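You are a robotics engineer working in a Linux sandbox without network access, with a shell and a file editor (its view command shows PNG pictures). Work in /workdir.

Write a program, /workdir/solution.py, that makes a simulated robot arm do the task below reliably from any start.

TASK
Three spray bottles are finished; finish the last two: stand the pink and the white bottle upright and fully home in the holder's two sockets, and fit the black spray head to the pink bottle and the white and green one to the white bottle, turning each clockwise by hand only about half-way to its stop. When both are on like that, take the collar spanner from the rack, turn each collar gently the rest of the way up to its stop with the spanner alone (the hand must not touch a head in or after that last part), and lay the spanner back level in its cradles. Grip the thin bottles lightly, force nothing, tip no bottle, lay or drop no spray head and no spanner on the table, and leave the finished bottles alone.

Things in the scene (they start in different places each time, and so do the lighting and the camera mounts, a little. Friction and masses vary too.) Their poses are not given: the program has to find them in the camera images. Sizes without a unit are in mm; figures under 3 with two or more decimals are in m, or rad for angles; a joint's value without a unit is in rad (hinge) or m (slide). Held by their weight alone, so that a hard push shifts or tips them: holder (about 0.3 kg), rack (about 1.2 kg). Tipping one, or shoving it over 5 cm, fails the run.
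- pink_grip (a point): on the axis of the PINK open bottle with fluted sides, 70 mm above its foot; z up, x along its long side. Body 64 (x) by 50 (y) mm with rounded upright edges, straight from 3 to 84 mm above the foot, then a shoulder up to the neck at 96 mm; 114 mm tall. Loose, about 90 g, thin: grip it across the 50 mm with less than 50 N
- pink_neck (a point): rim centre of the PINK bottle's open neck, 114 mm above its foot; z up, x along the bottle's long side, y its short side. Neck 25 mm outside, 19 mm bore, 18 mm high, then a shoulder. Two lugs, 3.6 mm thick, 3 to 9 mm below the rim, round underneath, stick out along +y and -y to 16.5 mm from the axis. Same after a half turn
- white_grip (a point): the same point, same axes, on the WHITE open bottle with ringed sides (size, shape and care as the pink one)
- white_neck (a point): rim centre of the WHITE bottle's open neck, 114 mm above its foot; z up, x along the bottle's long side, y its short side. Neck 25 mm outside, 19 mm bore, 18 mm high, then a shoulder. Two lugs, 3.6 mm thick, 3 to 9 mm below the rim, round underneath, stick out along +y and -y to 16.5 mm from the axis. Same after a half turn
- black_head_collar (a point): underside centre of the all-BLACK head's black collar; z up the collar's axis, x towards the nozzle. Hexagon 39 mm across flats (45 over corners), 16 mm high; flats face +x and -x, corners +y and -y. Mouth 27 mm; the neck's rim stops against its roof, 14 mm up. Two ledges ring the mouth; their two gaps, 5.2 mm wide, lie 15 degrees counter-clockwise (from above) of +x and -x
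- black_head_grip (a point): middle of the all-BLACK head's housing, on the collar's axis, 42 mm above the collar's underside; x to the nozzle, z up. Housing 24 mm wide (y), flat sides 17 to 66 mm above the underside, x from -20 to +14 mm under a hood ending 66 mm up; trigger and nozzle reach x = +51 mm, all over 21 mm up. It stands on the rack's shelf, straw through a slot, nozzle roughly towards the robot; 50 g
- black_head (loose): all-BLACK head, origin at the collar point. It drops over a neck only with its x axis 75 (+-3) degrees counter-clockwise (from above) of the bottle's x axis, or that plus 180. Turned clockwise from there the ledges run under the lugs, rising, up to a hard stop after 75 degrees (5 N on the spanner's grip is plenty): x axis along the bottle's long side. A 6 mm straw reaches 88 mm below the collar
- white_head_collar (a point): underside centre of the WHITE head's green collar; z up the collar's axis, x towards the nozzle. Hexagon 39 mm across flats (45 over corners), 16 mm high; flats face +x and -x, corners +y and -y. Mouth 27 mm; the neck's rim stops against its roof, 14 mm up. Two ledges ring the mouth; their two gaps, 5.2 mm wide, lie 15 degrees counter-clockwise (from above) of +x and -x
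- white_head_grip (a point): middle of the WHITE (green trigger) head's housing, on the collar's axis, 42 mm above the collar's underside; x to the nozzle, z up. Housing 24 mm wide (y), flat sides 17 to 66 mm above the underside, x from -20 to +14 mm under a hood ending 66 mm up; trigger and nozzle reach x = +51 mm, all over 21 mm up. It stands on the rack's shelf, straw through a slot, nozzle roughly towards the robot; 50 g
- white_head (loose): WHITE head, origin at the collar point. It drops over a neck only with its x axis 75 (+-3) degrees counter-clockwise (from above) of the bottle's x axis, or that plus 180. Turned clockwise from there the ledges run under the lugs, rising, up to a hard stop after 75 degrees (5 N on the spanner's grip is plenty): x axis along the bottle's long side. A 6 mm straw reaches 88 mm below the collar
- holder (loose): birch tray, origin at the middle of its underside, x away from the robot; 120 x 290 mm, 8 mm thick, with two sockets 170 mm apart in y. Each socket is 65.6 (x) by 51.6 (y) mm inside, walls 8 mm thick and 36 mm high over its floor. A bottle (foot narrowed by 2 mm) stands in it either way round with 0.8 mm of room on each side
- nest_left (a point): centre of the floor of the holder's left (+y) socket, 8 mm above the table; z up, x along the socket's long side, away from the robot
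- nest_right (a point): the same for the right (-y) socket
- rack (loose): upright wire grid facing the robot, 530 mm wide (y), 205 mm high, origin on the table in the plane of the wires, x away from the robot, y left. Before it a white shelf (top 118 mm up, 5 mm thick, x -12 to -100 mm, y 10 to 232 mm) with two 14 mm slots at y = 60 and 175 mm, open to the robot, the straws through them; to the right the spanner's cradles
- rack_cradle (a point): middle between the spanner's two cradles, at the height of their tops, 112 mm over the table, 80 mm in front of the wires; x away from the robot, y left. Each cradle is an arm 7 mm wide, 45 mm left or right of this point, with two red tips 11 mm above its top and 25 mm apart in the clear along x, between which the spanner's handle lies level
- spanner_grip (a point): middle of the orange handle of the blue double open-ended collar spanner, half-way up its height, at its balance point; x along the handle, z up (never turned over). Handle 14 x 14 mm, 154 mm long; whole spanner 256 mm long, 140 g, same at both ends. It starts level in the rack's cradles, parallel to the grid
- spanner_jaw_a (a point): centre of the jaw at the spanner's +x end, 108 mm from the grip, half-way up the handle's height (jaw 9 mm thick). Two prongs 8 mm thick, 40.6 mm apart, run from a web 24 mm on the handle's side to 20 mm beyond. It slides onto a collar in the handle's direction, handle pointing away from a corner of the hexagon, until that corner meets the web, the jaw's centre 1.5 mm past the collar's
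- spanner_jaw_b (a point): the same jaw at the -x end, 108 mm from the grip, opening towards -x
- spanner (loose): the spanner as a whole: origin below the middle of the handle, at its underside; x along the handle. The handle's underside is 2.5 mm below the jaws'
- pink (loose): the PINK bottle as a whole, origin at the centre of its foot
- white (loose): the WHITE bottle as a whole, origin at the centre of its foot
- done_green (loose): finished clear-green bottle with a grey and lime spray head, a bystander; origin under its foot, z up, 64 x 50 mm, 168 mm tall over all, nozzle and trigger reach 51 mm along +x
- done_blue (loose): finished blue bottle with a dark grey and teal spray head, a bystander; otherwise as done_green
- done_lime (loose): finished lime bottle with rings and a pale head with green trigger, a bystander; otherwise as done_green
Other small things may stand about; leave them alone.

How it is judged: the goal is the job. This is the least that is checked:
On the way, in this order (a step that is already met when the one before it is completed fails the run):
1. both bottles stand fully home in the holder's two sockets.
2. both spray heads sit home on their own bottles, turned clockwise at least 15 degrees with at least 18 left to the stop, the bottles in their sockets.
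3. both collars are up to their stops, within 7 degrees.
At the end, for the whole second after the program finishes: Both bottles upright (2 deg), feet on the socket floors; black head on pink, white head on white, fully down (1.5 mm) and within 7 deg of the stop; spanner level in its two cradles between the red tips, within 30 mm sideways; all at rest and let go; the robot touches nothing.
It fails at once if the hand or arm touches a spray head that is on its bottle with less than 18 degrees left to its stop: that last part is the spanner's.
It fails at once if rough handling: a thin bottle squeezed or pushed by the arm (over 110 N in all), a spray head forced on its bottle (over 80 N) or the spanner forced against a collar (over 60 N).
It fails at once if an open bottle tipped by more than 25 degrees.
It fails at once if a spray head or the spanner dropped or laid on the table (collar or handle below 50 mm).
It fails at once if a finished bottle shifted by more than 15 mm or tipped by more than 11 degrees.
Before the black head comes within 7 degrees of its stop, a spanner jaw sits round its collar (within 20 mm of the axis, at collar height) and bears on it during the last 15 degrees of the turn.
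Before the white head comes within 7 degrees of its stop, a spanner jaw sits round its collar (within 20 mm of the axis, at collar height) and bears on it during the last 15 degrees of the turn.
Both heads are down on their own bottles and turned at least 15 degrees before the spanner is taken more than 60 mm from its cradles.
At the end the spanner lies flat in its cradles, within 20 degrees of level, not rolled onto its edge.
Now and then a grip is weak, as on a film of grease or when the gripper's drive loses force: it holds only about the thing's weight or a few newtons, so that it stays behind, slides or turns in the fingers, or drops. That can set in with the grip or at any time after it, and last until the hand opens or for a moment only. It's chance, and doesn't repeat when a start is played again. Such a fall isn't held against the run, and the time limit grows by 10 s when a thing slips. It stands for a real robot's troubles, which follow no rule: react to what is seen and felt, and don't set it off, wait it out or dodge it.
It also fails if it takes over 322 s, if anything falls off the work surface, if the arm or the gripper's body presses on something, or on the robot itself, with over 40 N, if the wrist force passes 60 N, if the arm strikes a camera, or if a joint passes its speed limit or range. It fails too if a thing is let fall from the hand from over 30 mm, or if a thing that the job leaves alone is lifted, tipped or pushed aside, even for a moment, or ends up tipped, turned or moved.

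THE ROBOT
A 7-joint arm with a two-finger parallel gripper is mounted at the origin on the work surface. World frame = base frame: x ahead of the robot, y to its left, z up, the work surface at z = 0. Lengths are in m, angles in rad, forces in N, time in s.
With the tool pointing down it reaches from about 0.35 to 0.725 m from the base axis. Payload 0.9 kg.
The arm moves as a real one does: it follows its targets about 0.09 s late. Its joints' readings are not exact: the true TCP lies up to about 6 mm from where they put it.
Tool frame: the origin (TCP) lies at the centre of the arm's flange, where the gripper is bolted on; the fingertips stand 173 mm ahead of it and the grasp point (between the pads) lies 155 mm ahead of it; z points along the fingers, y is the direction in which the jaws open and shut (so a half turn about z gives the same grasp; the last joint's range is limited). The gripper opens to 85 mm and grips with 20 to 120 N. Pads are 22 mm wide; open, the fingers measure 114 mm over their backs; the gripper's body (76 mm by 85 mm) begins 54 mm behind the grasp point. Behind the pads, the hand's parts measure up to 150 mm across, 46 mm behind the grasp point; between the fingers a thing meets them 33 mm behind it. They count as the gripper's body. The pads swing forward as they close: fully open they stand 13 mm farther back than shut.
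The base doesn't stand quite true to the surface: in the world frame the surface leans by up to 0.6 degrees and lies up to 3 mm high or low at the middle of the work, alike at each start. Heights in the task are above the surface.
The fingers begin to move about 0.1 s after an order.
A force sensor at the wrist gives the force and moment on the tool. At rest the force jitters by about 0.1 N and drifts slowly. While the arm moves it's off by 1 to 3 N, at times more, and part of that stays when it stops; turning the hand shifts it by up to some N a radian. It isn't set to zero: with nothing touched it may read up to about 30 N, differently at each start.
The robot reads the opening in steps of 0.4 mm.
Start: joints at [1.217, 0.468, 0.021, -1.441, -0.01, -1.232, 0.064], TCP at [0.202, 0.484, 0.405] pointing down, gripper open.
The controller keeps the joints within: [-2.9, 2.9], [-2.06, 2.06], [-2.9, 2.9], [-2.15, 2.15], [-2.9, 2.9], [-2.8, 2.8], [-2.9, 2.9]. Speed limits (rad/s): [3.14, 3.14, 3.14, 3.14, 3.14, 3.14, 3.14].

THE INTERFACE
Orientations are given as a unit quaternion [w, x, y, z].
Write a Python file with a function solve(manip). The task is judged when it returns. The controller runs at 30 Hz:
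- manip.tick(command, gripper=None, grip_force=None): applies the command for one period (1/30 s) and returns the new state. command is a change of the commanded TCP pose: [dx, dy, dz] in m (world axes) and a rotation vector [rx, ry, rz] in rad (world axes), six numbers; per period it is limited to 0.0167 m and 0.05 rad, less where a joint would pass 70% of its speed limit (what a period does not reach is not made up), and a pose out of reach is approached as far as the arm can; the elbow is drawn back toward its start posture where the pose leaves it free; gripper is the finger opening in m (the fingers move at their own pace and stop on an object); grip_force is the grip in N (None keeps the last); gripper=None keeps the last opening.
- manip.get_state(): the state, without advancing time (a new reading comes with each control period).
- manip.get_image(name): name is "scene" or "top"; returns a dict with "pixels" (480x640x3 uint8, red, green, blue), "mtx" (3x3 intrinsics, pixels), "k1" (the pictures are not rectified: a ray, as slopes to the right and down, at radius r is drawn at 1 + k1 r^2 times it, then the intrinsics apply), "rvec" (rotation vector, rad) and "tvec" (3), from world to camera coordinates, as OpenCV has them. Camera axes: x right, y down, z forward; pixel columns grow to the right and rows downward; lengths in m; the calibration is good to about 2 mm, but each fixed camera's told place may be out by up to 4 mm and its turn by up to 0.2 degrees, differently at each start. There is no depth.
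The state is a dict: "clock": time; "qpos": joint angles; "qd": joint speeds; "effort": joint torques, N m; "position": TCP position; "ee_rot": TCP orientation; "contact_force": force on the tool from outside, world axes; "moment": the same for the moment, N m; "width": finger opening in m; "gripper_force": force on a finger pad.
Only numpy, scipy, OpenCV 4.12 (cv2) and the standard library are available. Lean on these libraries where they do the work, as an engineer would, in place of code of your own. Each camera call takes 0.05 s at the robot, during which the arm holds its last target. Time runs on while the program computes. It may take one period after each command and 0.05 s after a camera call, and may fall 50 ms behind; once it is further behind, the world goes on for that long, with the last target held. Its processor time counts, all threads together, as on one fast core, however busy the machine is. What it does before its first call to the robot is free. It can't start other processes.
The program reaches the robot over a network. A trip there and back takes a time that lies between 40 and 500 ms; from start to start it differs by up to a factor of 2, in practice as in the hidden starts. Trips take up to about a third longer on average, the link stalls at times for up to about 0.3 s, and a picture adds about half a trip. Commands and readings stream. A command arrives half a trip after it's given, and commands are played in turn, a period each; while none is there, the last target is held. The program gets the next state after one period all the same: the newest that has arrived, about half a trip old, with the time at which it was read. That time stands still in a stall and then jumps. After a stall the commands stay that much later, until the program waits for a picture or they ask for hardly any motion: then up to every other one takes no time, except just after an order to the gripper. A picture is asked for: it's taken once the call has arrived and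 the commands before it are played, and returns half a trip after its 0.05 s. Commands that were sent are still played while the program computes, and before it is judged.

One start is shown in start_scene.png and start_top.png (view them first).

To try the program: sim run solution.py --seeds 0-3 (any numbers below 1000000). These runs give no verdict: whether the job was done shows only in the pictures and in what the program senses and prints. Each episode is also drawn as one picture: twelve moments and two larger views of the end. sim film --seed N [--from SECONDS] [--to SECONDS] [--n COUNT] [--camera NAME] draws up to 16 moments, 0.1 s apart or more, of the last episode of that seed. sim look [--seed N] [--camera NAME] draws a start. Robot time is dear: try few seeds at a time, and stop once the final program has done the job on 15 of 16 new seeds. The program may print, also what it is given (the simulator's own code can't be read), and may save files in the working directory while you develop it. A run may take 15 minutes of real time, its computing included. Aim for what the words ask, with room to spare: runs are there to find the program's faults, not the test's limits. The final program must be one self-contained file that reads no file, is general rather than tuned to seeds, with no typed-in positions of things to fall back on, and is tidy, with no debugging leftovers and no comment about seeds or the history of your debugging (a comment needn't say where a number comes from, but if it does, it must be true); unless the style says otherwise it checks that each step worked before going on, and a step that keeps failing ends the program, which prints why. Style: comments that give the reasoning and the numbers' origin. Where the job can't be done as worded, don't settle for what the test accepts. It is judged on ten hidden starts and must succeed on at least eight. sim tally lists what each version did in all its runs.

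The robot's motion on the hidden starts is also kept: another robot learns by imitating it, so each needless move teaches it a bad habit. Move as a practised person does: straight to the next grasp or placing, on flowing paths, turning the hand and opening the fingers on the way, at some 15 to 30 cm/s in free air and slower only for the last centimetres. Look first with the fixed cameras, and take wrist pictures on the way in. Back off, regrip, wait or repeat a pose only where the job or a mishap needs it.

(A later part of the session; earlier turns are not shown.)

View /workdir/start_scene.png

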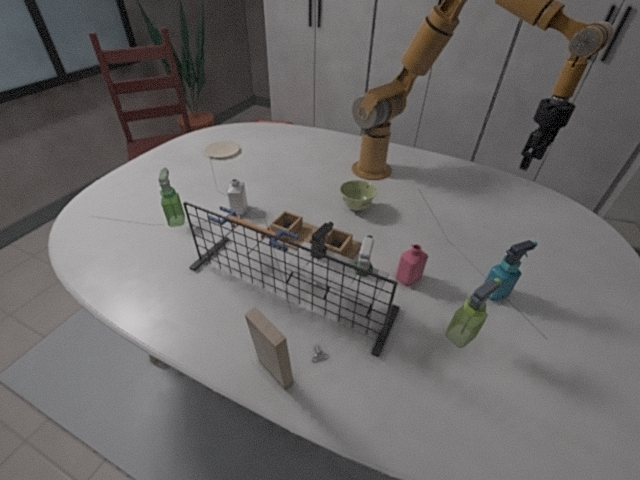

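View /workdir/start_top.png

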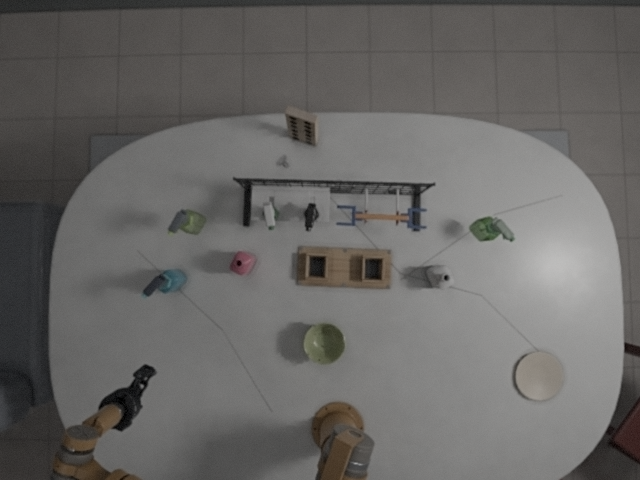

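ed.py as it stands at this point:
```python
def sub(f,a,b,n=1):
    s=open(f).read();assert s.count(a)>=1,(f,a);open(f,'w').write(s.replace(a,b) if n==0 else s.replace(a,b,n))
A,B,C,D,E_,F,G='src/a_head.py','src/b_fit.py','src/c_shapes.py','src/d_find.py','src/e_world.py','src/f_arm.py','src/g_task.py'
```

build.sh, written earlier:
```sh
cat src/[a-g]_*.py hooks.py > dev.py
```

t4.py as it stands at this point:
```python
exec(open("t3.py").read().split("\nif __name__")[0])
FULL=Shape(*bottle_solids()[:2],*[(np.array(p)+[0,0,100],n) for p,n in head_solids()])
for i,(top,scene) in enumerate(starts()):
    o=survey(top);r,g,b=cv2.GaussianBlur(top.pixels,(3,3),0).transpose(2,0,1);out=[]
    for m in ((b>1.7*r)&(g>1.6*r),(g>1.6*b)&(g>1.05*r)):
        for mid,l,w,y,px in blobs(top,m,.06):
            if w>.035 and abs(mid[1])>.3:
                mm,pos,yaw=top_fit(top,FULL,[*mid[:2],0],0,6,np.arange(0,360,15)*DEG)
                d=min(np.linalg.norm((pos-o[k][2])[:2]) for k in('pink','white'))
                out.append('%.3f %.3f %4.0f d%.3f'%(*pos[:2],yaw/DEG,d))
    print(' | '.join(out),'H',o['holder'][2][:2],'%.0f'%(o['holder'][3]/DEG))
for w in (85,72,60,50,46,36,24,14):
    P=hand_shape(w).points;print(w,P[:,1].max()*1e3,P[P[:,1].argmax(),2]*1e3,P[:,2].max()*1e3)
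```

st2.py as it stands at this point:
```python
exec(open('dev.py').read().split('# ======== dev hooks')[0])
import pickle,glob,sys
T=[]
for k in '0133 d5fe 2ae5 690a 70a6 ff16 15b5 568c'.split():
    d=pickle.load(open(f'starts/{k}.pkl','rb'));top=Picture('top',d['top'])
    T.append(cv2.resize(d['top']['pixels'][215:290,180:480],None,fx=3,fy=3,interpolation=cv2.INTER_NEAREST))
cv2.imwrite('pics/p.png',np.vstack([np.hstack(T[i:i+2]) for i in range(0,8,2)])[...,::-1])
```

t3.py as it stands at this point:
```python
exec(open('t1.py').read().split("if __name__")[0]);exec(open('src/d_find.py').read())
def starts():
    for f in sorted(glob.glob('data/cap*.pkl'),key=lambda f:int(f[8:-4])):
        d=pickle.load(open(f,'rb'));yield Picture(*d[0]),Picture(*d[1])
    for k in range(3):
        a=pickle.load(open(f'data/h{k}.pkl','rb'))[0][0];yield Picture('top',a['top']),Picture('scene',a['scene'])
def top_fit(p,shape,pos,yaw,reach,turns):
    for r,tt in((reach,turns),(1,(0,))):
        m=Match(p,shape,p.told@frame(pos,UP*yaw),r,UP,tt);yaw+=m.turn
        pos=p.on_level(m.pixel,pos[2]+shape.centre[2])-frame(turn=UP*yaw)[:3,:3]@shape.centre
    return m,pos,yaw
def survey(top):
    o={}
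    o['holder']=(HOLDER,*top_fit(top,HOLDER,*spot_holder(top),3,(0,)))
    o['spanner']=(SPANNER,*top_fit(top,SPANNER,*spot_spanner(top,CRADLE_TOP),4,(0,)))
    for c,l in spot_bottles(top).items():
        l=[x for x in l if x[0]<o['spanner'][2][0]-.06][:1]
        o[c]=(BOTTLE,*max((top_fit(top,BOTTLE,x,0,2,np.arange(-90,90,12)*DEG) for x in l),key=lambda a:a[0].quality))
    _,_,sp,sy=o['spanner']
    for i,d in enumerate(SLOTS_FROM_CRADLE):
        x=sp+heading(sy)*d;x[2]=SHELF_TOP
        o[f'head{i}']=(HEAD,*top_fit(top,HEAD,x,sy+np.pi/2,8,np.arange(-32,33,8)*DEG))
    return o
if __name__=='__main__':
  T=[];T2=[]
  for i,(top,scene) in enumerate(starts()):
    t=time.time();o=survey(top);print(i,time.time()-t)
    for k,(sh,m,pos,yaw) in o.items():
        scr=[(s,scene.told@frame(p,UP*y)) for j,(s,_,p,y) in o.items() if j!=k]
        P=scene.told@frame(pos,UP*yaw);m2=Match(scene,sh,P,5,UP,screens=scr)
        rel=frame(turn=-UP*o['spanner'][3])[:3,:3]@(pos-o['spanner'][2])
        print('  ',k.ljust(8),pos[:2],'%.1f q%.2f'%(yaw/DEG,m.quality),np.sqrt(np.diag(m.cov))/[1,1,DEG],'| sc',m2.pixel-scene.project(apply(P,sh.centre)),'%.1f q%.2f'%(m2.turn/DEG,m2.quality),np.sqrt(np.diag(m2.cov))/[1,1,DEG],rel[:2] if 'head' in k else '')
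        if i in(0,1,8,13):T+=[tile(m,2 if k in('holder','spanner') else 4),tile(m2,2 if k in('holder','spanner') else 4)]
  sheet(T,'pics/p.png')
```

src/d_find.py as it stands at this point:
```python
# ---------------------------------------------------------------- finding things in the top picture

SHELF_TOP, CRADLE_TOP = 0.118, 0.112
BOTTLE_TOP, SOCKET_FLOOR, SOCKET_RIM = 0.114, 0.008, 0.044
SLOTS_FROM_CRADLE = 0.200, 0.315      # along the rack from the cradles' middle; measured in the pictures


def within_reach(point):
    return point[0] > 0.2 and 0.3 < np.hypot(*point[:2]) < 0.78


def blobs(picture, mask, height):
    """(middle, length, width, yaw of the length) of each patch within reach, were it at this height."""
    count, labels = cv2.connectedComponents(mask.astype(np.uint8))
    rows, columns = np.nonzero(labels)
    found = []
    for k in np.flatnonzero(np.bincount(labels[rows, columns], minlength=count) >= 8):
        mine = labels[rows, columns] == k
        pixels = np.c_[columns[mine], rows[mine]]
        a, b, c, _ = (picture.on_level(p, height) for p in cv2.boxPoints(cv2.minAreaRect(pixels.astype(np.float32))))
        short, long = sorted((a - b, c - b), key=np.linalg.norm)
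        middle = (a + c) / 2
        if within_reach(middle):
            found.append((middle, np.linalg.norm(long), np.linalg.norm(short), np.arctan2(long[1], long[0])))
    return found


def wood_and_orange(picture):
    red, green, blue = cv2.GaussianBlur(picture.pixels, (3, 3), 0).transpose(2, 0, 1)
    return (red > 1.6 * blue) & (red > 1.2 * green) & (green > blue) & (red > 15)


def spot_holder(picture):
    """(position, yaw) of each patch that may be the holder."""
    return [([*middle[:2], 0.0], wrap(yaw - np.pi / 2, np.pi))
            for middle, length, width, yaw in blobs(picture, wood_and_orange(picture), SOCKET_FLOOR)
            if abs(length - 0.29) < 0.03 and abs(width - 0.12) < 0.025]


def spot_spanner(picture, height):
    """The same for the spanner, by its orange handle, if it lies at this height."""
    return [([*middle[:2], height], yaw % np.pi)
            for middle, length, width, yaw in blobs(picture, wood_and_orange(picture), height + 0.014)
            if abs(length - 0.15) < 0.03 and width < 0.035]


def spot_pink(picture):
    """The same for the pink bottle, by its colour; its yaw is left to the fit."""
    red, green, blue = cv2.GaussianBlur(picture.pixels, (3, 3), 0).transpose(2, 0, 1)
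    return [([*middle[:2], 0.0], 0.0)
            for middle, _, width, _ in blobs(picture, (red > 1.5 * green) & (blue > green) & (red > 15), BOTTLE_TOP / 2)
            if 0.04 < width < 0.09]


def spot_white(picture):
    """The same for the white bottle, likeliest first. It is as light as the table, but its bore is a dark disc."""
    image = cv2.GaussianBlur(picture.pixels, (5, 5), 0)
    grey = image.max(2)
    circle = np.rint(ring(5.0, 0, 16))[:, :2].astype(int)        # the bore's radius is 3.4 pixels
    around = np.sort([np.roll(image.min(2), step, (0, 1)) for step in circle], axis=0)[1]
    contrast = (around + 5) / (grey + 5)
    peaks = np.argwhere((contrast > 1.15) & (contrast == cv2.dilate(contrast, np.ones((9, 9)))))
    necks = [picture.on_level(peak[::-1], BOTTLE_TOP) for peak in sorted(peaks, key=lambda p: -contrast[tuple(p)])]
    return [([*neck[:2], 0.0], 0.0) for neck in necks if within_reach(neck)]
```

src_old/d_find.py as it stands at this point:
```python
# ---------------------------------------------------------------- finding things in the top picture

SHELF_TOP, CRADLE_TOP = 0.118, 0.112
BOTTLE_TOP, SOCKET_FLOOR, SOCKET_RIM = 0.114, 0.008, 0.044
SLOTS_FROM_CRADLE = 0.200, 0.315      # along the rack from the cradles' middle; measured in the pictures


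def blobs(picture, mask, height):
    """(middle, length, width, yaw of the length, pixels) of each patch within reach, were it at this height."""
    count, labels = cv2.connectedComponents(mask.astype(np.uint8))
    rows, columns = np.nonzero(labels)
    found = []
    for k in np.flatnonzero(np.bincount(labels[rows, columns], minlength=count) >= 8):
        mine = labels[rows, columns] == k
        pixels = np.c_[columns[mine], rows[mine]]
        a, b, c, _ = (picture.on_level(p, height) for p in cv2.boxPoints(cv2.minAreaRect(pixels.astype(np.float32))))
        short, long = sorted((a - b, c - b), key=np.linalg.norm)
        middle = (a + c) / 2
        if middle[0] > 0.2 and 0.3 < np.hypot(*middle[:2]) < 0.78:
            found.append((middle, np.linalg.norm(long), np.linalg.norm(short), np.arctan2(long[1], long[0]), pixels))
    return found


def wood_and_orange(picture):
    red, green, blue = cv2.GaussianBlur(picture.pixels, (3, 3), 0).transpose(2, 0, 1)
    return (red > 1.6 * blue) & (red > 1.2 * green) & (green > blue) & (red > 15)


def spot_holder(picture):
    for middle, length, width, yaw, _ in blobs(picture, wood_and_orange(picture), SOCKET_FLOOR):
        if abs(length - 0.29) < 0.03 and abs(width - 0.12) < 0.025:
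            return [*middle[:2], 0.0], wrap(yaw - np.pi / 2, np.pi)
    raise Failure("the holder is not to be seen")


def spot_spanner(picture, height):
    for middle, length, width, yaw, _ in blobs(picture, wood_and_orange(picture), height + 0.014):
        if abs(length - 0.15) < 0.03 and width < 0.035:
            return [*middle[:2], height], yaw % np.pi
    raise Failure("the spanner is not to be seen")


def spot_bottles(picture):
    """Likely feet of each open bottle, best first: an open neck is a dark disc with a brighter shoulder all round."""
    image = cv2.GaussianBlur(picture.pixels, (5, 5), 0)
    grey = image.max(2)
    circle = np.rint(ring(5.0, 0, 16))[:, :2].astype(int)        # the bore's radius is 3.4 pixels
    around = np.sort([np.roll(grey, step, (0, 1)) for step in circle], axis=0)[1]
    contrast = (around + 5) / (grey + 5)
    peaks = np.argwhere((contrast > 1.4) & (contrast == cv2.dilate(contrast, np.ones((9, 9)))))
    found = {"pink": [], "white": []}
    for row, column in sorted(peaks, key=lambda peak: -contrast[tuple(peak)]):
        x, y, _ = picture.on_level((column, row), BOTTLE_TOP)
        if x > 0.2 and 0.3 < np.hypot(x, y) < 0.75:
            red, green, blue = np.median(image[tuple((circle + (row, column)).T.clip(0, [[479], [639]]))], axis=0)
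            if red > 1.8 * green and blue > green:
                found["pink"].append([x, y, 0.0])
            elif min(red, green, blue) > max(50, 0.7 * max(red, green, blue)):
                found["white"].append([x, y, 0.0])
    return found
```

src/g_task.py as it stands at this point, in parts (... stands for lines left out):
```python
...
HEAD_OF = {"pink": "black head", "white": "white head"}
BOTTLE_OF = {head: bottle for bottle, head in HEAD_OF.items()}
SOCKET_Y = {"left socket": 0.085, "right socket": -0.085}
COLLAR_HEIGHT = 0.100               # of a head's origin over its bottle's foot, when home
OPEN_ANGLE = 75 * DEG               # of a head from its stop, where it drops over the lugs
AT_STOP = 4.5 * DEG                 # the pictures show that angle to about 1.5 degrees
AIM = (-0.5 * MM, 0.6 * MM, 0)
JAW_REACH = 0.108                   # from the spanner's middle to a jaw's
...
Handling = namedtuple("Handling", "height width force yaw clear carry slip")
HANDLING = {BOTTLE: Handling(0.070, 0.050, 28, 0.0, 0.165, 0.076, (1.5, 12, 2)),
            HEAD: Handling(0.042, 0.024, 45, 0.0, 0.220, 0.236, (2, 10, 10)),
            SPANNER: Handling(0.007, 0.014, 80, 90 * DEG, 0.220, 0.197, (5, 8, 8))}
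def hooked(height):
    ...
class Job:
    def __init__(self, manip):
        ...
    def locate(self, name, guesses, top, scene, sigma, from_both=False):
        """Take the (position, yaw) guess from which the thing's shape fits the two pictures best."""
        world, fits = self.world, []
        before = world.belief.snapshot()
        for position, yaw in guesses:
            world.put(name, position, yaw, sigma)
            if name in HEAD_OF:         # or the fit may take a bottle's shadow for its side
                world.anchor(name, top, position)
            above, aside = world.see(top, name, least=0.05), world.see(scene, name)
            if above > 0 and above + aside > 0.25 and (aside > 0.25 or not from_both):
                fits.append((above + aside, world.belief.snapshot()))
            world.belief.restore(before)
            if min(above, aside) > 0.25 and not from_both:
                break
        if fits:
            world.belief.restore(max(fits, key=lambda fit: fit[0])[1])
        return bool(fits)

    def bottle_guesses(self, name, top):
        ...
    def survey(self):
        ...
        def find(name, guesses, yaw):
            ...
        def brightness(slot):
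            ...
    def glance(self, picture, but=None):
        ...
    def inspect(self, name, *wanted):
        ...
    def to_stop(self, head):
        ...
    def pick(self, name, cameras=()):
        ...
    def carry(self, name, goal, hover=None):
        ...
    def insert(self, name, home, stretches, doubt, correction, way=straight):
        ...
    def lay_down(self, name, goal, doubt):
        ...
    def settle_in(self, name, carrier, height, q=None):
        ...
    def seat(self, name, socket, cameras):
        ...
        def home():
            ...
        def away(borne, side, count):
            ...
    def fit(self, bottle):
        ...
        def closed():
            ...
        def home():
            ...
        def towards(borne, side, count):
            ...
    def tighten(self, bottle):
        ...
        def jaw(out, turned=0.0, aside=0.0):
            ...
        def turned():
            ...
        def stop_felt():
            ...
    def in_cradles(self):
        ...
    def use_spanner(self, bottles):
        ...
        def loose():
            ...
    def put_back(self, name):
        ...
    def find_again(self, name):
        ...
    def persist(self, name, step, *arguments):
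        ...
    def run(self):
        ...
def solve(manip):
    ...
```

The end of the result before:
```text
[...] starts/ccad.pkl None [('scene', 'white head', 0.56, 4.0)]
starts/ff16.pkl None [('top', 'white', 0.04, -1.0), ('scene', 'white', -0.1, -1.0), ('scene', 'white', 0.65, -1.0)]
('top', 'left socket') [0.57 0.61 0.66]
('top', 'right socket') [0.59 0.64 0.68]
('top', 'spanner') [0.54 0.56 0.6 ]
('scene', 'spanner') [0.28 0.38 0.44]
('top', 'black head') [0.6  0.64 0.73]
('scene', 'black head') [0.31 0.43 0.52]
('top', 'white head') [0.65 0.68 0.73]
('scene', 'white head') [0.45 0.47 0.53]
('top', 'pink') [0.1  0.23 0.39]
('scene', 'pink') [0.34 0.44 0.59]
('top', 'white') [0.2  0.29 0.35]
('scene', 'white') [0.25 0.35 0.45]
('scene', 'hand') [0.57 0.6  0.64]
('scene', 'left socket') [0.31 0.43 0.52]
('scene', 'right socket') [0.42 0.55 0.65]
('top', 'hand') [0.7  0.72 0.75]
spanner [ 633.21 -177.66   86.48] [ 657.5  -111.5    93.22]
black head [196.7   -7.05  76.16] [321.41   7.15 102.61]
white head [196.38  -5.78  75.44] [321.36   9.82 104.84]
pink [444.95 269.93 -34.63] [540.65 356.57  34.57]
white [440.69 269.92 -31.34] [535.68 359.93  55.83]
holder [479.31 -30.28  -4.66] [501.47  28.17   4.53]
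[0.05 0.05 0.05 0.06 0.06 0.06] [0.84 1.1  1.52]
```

```bash
cd /workdir && export OMP_NUM_THREADS=1 && cat > st4.py <<'E'
exec(open('st3.py').read().split("if __name__")[0])
def trace(self,p,name,m,start,ok): TR.append((p.name,name,ok,m.quality,self.belief.last,np.hstack([m.seen,m.synth]),coordinates(start),np.sqrt(np.diag(m.cov))))
def sheet(T,fn,W=1900):
    out=np.zeros((9000,W,3),np.uint8);x=y=h=0
    for t in T:
        if t is None or x+t.shape[1]>W: x=0;y+=h+4;h=0
        if t is None: continue
        out[y:y+t.shape[0],x:x+t.shape[1]]=t;x+=t.shape[1]+4;h=max(h,t.shape[0])
    cv2.imwrite(fn,out[:y+h,:,::-1])
T=[]
for k in sys.argv[2:]:
    f,e,tr,o,t=one(f'starts/{k}.pkl');print(k,e,o and o[sys.argv[1]]/[MM,MM,DEG])
    for a,b,ok,q,l,im,c,sd in tr:
        if b==sys.argv[1]:
            print('  ',a,ok,'%.2f'%q,l[0]/np.array([1,1,DEG])[:len(l[0])],'%.1f'%l[1],c[[0,1,5]]/[MM,MM,DEG],sd)
            T.append(cv2.resize((255*(im.clip(0,300)/300)**.6).astype(np.uint8),None,fx=4,fy=4,interpolation=cv2.INTER_NEAREST))
    T.append(None)
sheet(T,'pics/p.png')
E
python3 st4.py white 3aaa 5a3c acb9 ff16 15b5 ae9f
```

View /workdir/pics/p.png

```text
3aaa None [ 529.49 -340.83   55.83]
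   top True 0.24 [-0.03 -0.76  0.72] 1.2 [467.9  315.05   0.  ] [0.05 0.06 0.01]
   scene True 0.43 [0.28 0.28 5.7 ] 0.5 [469.8  315.21   0.69] [0.04 0.03 0.01]
   scene True 0.43 [0.16 0.18 6.75] 1.7 [469.9  315.31   0.74] [0.04 0.03 0.01]
   top True 0.60 [-2.96 -0.26 52.66] 1.8 [ 531.51 -344.55    0.  ] [0.14 0.1  0.01]
   top True 0.60 [-3.21 -0.21 11.07] 4.3 [ 531.31 -344.01   44.37] [0.13 0.1  0.02]
   scene True 0.80 [-0.79 -0.18 13.26] 0.6 [ 531.05 -338.5    52.73] [0.14 0.16 0.02]
   scene True 0.79 [-0.64 -0.63 10.  ] 2.4 [ 531.05 -338.53   52.91] [0.14 0.19 0.02]
5a3c None [469.03 296.12 -15.66]
   top True 0.35 [  0.1    0.09 -16.21] 0.5 [468.2  295.08   0.  ] [0.04 0.04 0.01]
   top True 0.36 [ 0.09  0.05 -0.44] 0.2 [468.13 295.   -15.21] [0.04 0.05 0.01]
   scene True 0.36 [ 1.61 -0.26 -0.89] 4.1 [468.02 294.78 -15.64] [0.05 0.04 0.  ]
acb9 None [486.72 282.23  -0.2 ]
   top True 0.40 [-0.06  0.14 -0.22] 0.2 [485.81 282.81   0.  ] [0.04 0.04 0.01]
   scene True 0.25 [ 0.11 -0.71  0.2 ] 2.1 [485.46 282.97  -0.21] [0.06 0.05 0.01]
   top True 0.57 [-1.66  2.77 39.61] 1.9 [ 504.39 -323.33    0.  ] [0.11 0.12 0.02]
   top True 0.57 [-1.58  1.98 -3.3 ] 3.4 [ 503.75 -322.99   45.63] [0.09 0.12 0.02]
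   scene True 0.63 [ 0.58  0.62 12.62] 0.6 [ 500.54 -320.11   46.9 ] [0.18 0.13 0.03]
   scene False 0.63 [0. 0.] -1.0 [ 500.53 -320.08   46.93] [0.21 0.14 0.07]
   top True 0.35 [-0.44 -1.05 55.77] 1.9 [ 571.09 -502.95    0.  ] [0.04 0.03 0.  ]
   top True 0.26 [-0.07 -0.89 12.34] 2.4 [ 572.09 -502.6    53.28] [0.05 0.04 0.01]
   scene True 0.51 [ 1.75 -2.53 -4.52] 2.6 [ 574.2  -502.52   64.56] [0.05 0.09 0.01]
   scene False 0.50 [ 1.74 -2.62 -7.42] 8.8 [ 573.78 -502.4    64.4 ] [0.06 0.09 0.01]
ff16 None [ 483.48 -346.84   26.49]
   top True 0.20 [ 0.02 -1.04 32.49] 1.2 [466.88 311.57   0.  ] [0.05 0.05 0.01]
   top True 0.21 [-0.01 -0.85 -0.39] 1.5 [467.58 311.53  30.69] [0.05 0.05 0.01]
   scene True 0.34 [ 0.78  0.03 -6.07] 0.8 [469.61 311.54  30.37] [0.04 0.04 0.01]
   scene True 0.34 [ 0.63  0.03 -5.76] 2.0 [469.7  311.72  30.32] [0.04 0.04 0.01]
   top False 0.04 [0. 0.] -1.0 [ 204.16 -498.46    0.  ] [0.05 0.05 0.01]
   scene False -0.10 [0. 0.] -1.0 [ 204.16 -498.46    0.  ] [0.19 0.16 0.02]
   top True 0.64 [-0.32 -0.47 34.49] 0.9 [ 481.48 -346.94    0.  ] [0.14 0.11 0.02]
   top True 0.63 [ 0.14 -0.56  1.06] 0.8 [ 481.55 -346.89   26.1 ] [0.15 0.14 0.02]
   scene False 0.65 [0. 0.] -1.0 [ 482.53 -347.34   26.49] [0.09 0.26 0.02]
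15b5 None [ 507.32 -355.66   22.67]
   top True 0.32 [-0.06 -0.29 23.54] 0.7 [ 504.87 -355.14    0.  ] [0.03 0.03 0.01]
   top True 0.33 [-0.04 -0.22  0.18] 0.4 [ 505.16 -355.08   22.14] [0.03 0.03 0.01]
   scene True 0.56 [0.38 0.41 3.52] 0.6 [ 505.71 -354.98   22.32] [0.04 0.04 0.01]
   scene True 0.55 [0.29 0.4  2.79] 1.6 [ 505.64 -354.96   22.34] [0.04 0.04 0.01]
ae9f None [ 509.25 -306.64  -12.62]
   top True 0.40 [ -0.     0.04 -14.12] 0.4 [ 510.1  -308.74    0.  ] [0.03 0.03 0.01]
   top True 0.40 [-0.01 -0.    1.24] 0.2 [ 510.06 -308.74  -13.42] [0.04 0.03 0.01]
   scene True 0.56 [ 0.21  0.01 -2.64] 0.8 [ 510.06 -308.72  -12.23] [0.04 0.03 0.01]
```

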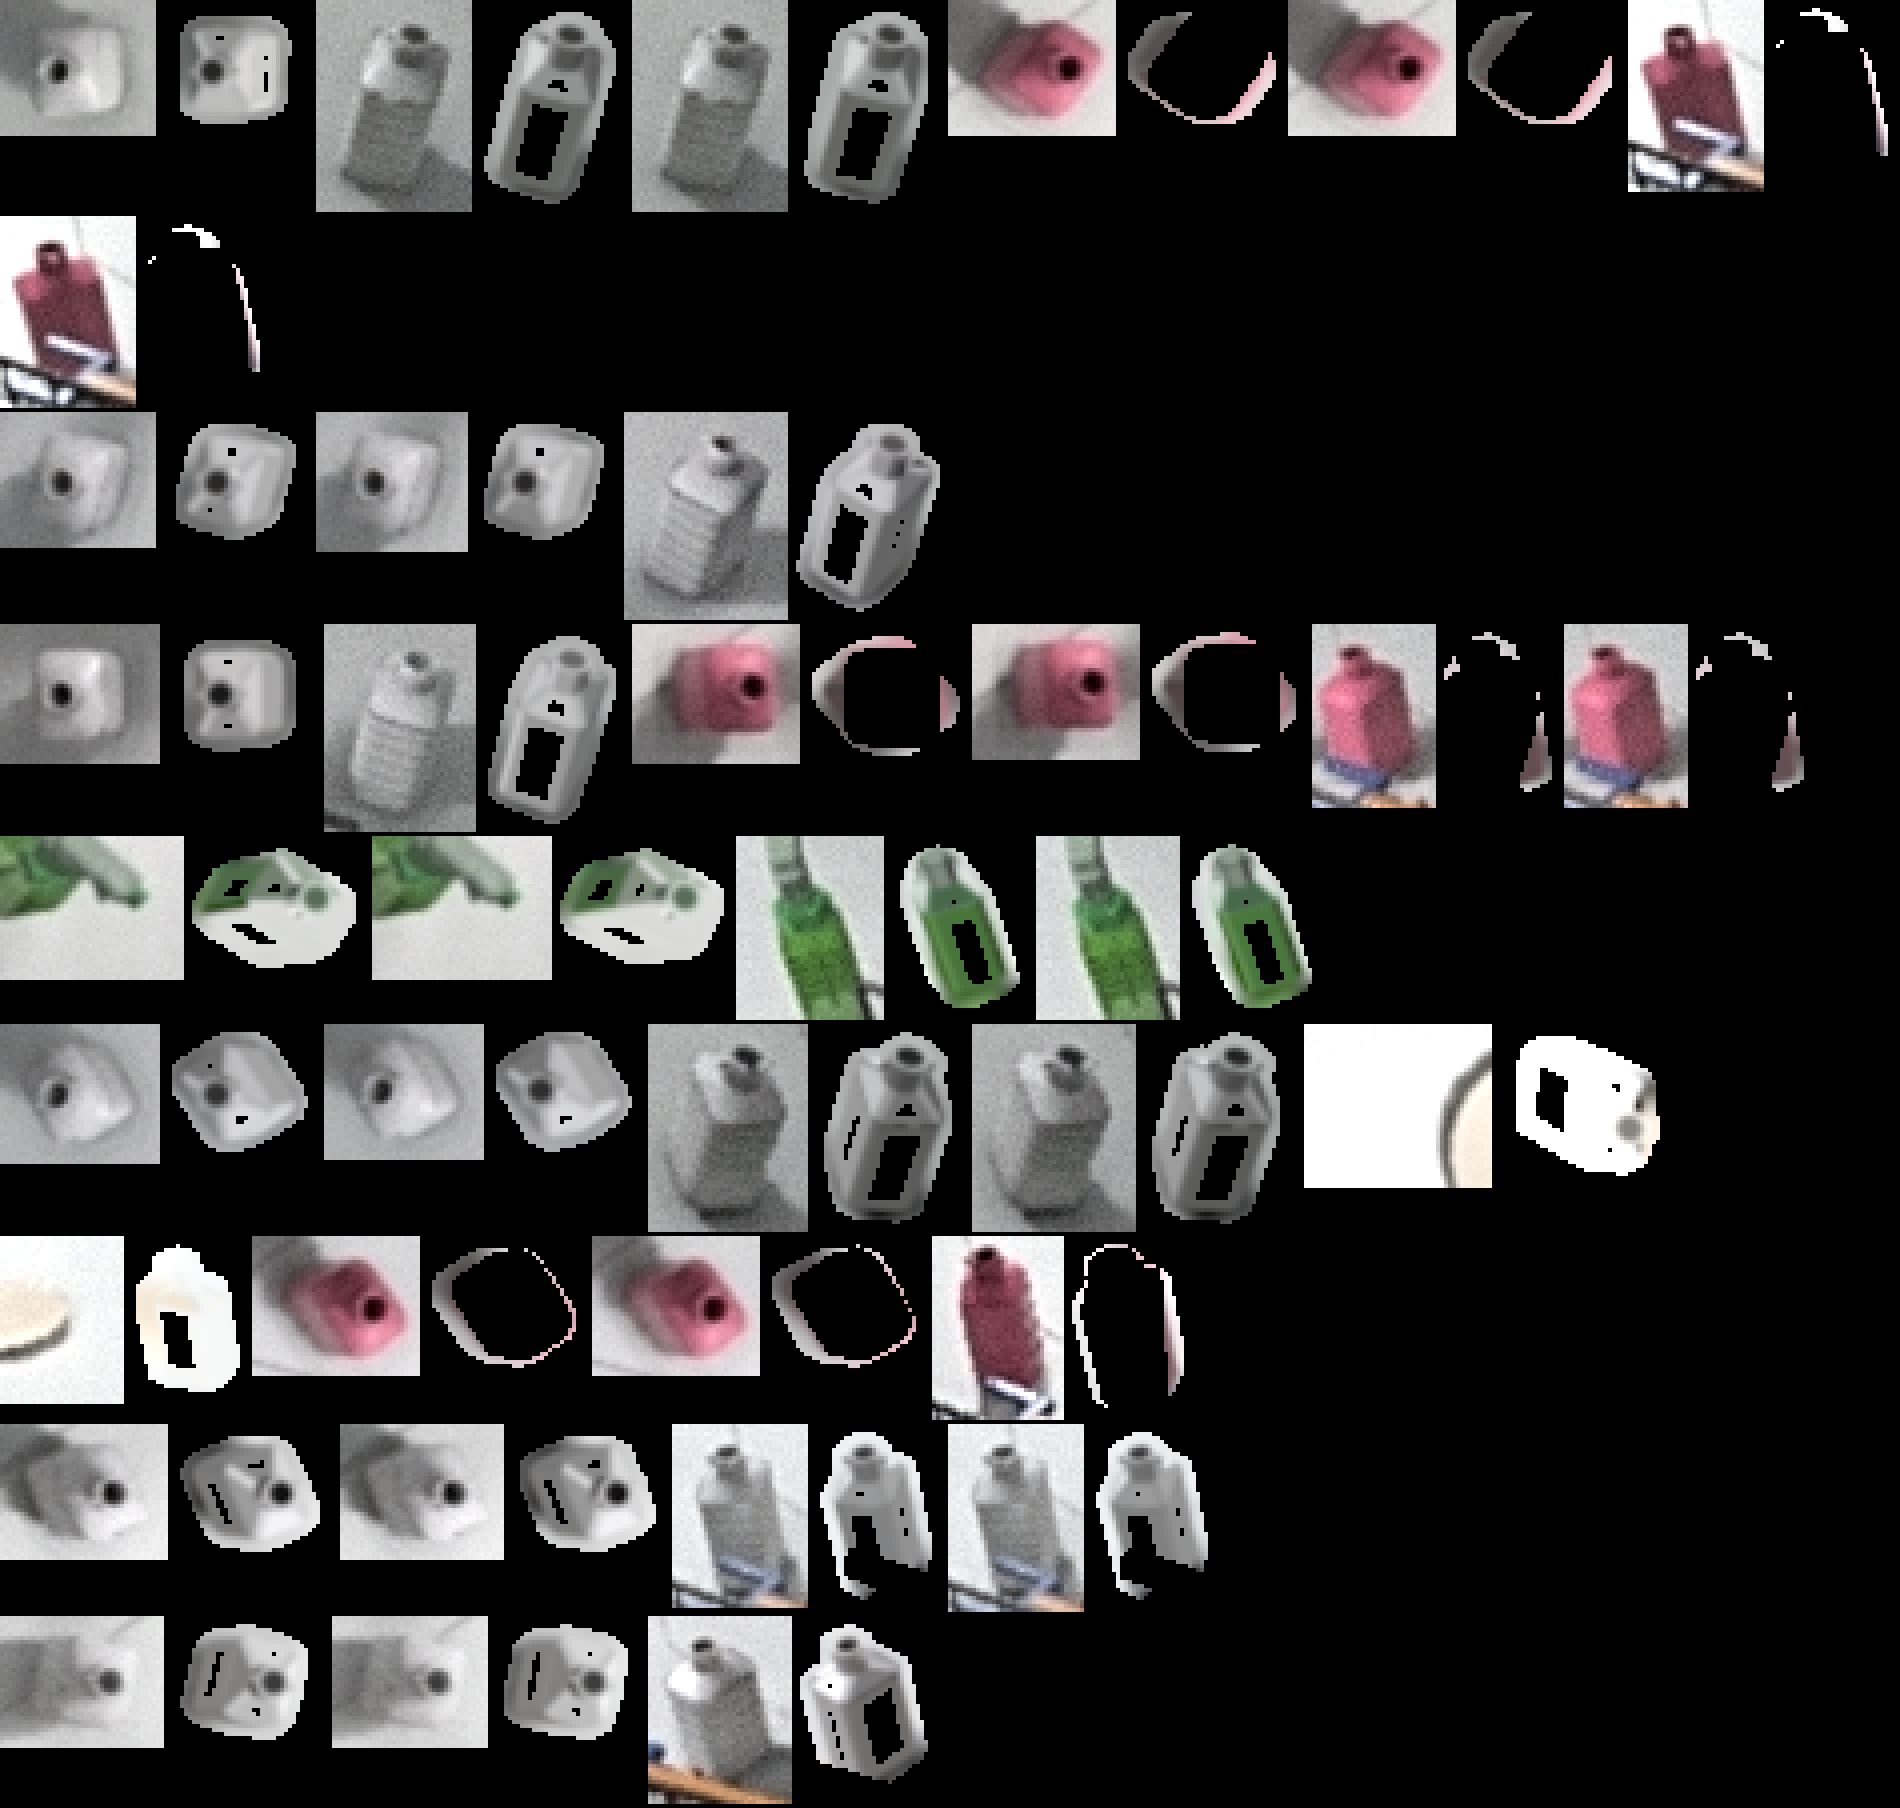

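```bash
cd /workdir && export OMP_NUM_THREADS=1 && python3 - <<'E'
from ed import *
sub(D,'''    grey = image.max(2)
''','''    grey = np.where(image.min(2) > 0.6 * image.max(2), image.mean(2), 0)
''')
sub(D,'np.roll(image.min(2), step','np.roll(grey, step')
sub(D,'contrast = (around + 5) / (grey + 5)','contrast = (around + 5) / (image.max(2) + 5)')
sub(G,'''            if min(above, aside) > 0.25 and not from_both:
                break
''','''            if fits and name in HEAD_OF:
                break
''')
sub(G,'''"""Take the (position, yaw) guess from which the thing's shape fits the two pictures best."""''','''"""Take the (position, yaw) guess from which the thing's shape fits the two pictures best.

        For a bottle it is the first that fits at all, as the other bottles have the same shape."""''')
E
sh build.sh; python3 st3.py | grep -v "^('"; cat > st5.py <<'E'
exec(open('st3.py').read().split("if __name__")[0].replace("    return [([*neck[:2], 0.0], 0.0) for neck in necks if within_reach(neck)]",""))
src=open('src/d_find.py').read().replace("return [([*neck[:2], 0.0], 0.0) for neck in necks if within_reach(neck)]","return [(n,c) for n,c in zip(necks,sorted(contrast[tuple(peaks.T)])[::-1]) if within_reach(n)]");exec(src)
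R=[]
for f in glob.glob('starts/*'):
    top=Picture('top',pickle.load(open(f,'rb'))['top']);sp=spot_spanner(top,CRADLE_TOP)[0];rack=inverse(level(*sp))
    c=[(round(float(c),2)) for n,c in spot_white(top) if apply(rack,n)[1]>.06]+[0,0];R.append(c[:2]+[len(spot_pink(top))])
R=np.array(R);print(np.sort(R[:,0]));print(np.sort(R[:,1]));print(set(R[:,2]))
E
python3 st5.py
```

```text
starts/5a3c.pkl None [('scene', 'white', 0.36, 4.1)]
starts/ccad.pkl None [('scene', 'white head', 0.56, 4.0)]
spanner [ 633.21 -177.66   86.48] [ 657.5  -111.5    93.22]
black head [196.7   -7.05  76.16] [321.41   7.15 102.61]
white head [196.38  -5.78  75.44] [321.36   9.82 104.84]
pink [444.95 269.93 -34.65] [540.65 356.57  34.57]
white [440.69 269.92 -31.34] [535.68 359.93  34.42]
holder [479.31 -30.28  -4.66] [501.47  28.17   4.53]
[0.05 0.05 0.05 0.06 0.06 0.06] [0.77 0.94 1.11]
[2.58 2.81 3.12 3.33 3.38 3.39 3.41 3.56 3.66 3.77 3.78 3.87 4.04 4.06 4.11 4.23 4.24 4.48 4.58 4.58 4.64 4.66 4.67 4.69 4.72 4.73 4.75 4.82 4.83 4.9  5.09 5.13 5.18 5.33 5.34 5.47 5.56 5.62 5.76
 5.89 6.02 6.13 6.18 6.2  6.26 6.35 6.36 6.6  6.97 7.   7.75]
[1.23 1.28 1.28 1.29 1.3  1.32 1.33 1.34 1.34 1.34 1.35 1.35 1.37 1.37 1.38 1.41 1.43 1.43 1.43 1.44 1.46 1.49 1.49 1.5  1.51 1.52 1.52 1.52 1.54 1.54 1.55 1.55 1.56 1.56 1.59 1.6  1.6  1.62 1.62
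 1.63 1.63 1.65 1.66 1.7  1.7  1.73 1.75 1.75 1.84 1.84 2.1 ]
{np.float64(1.0)}
```

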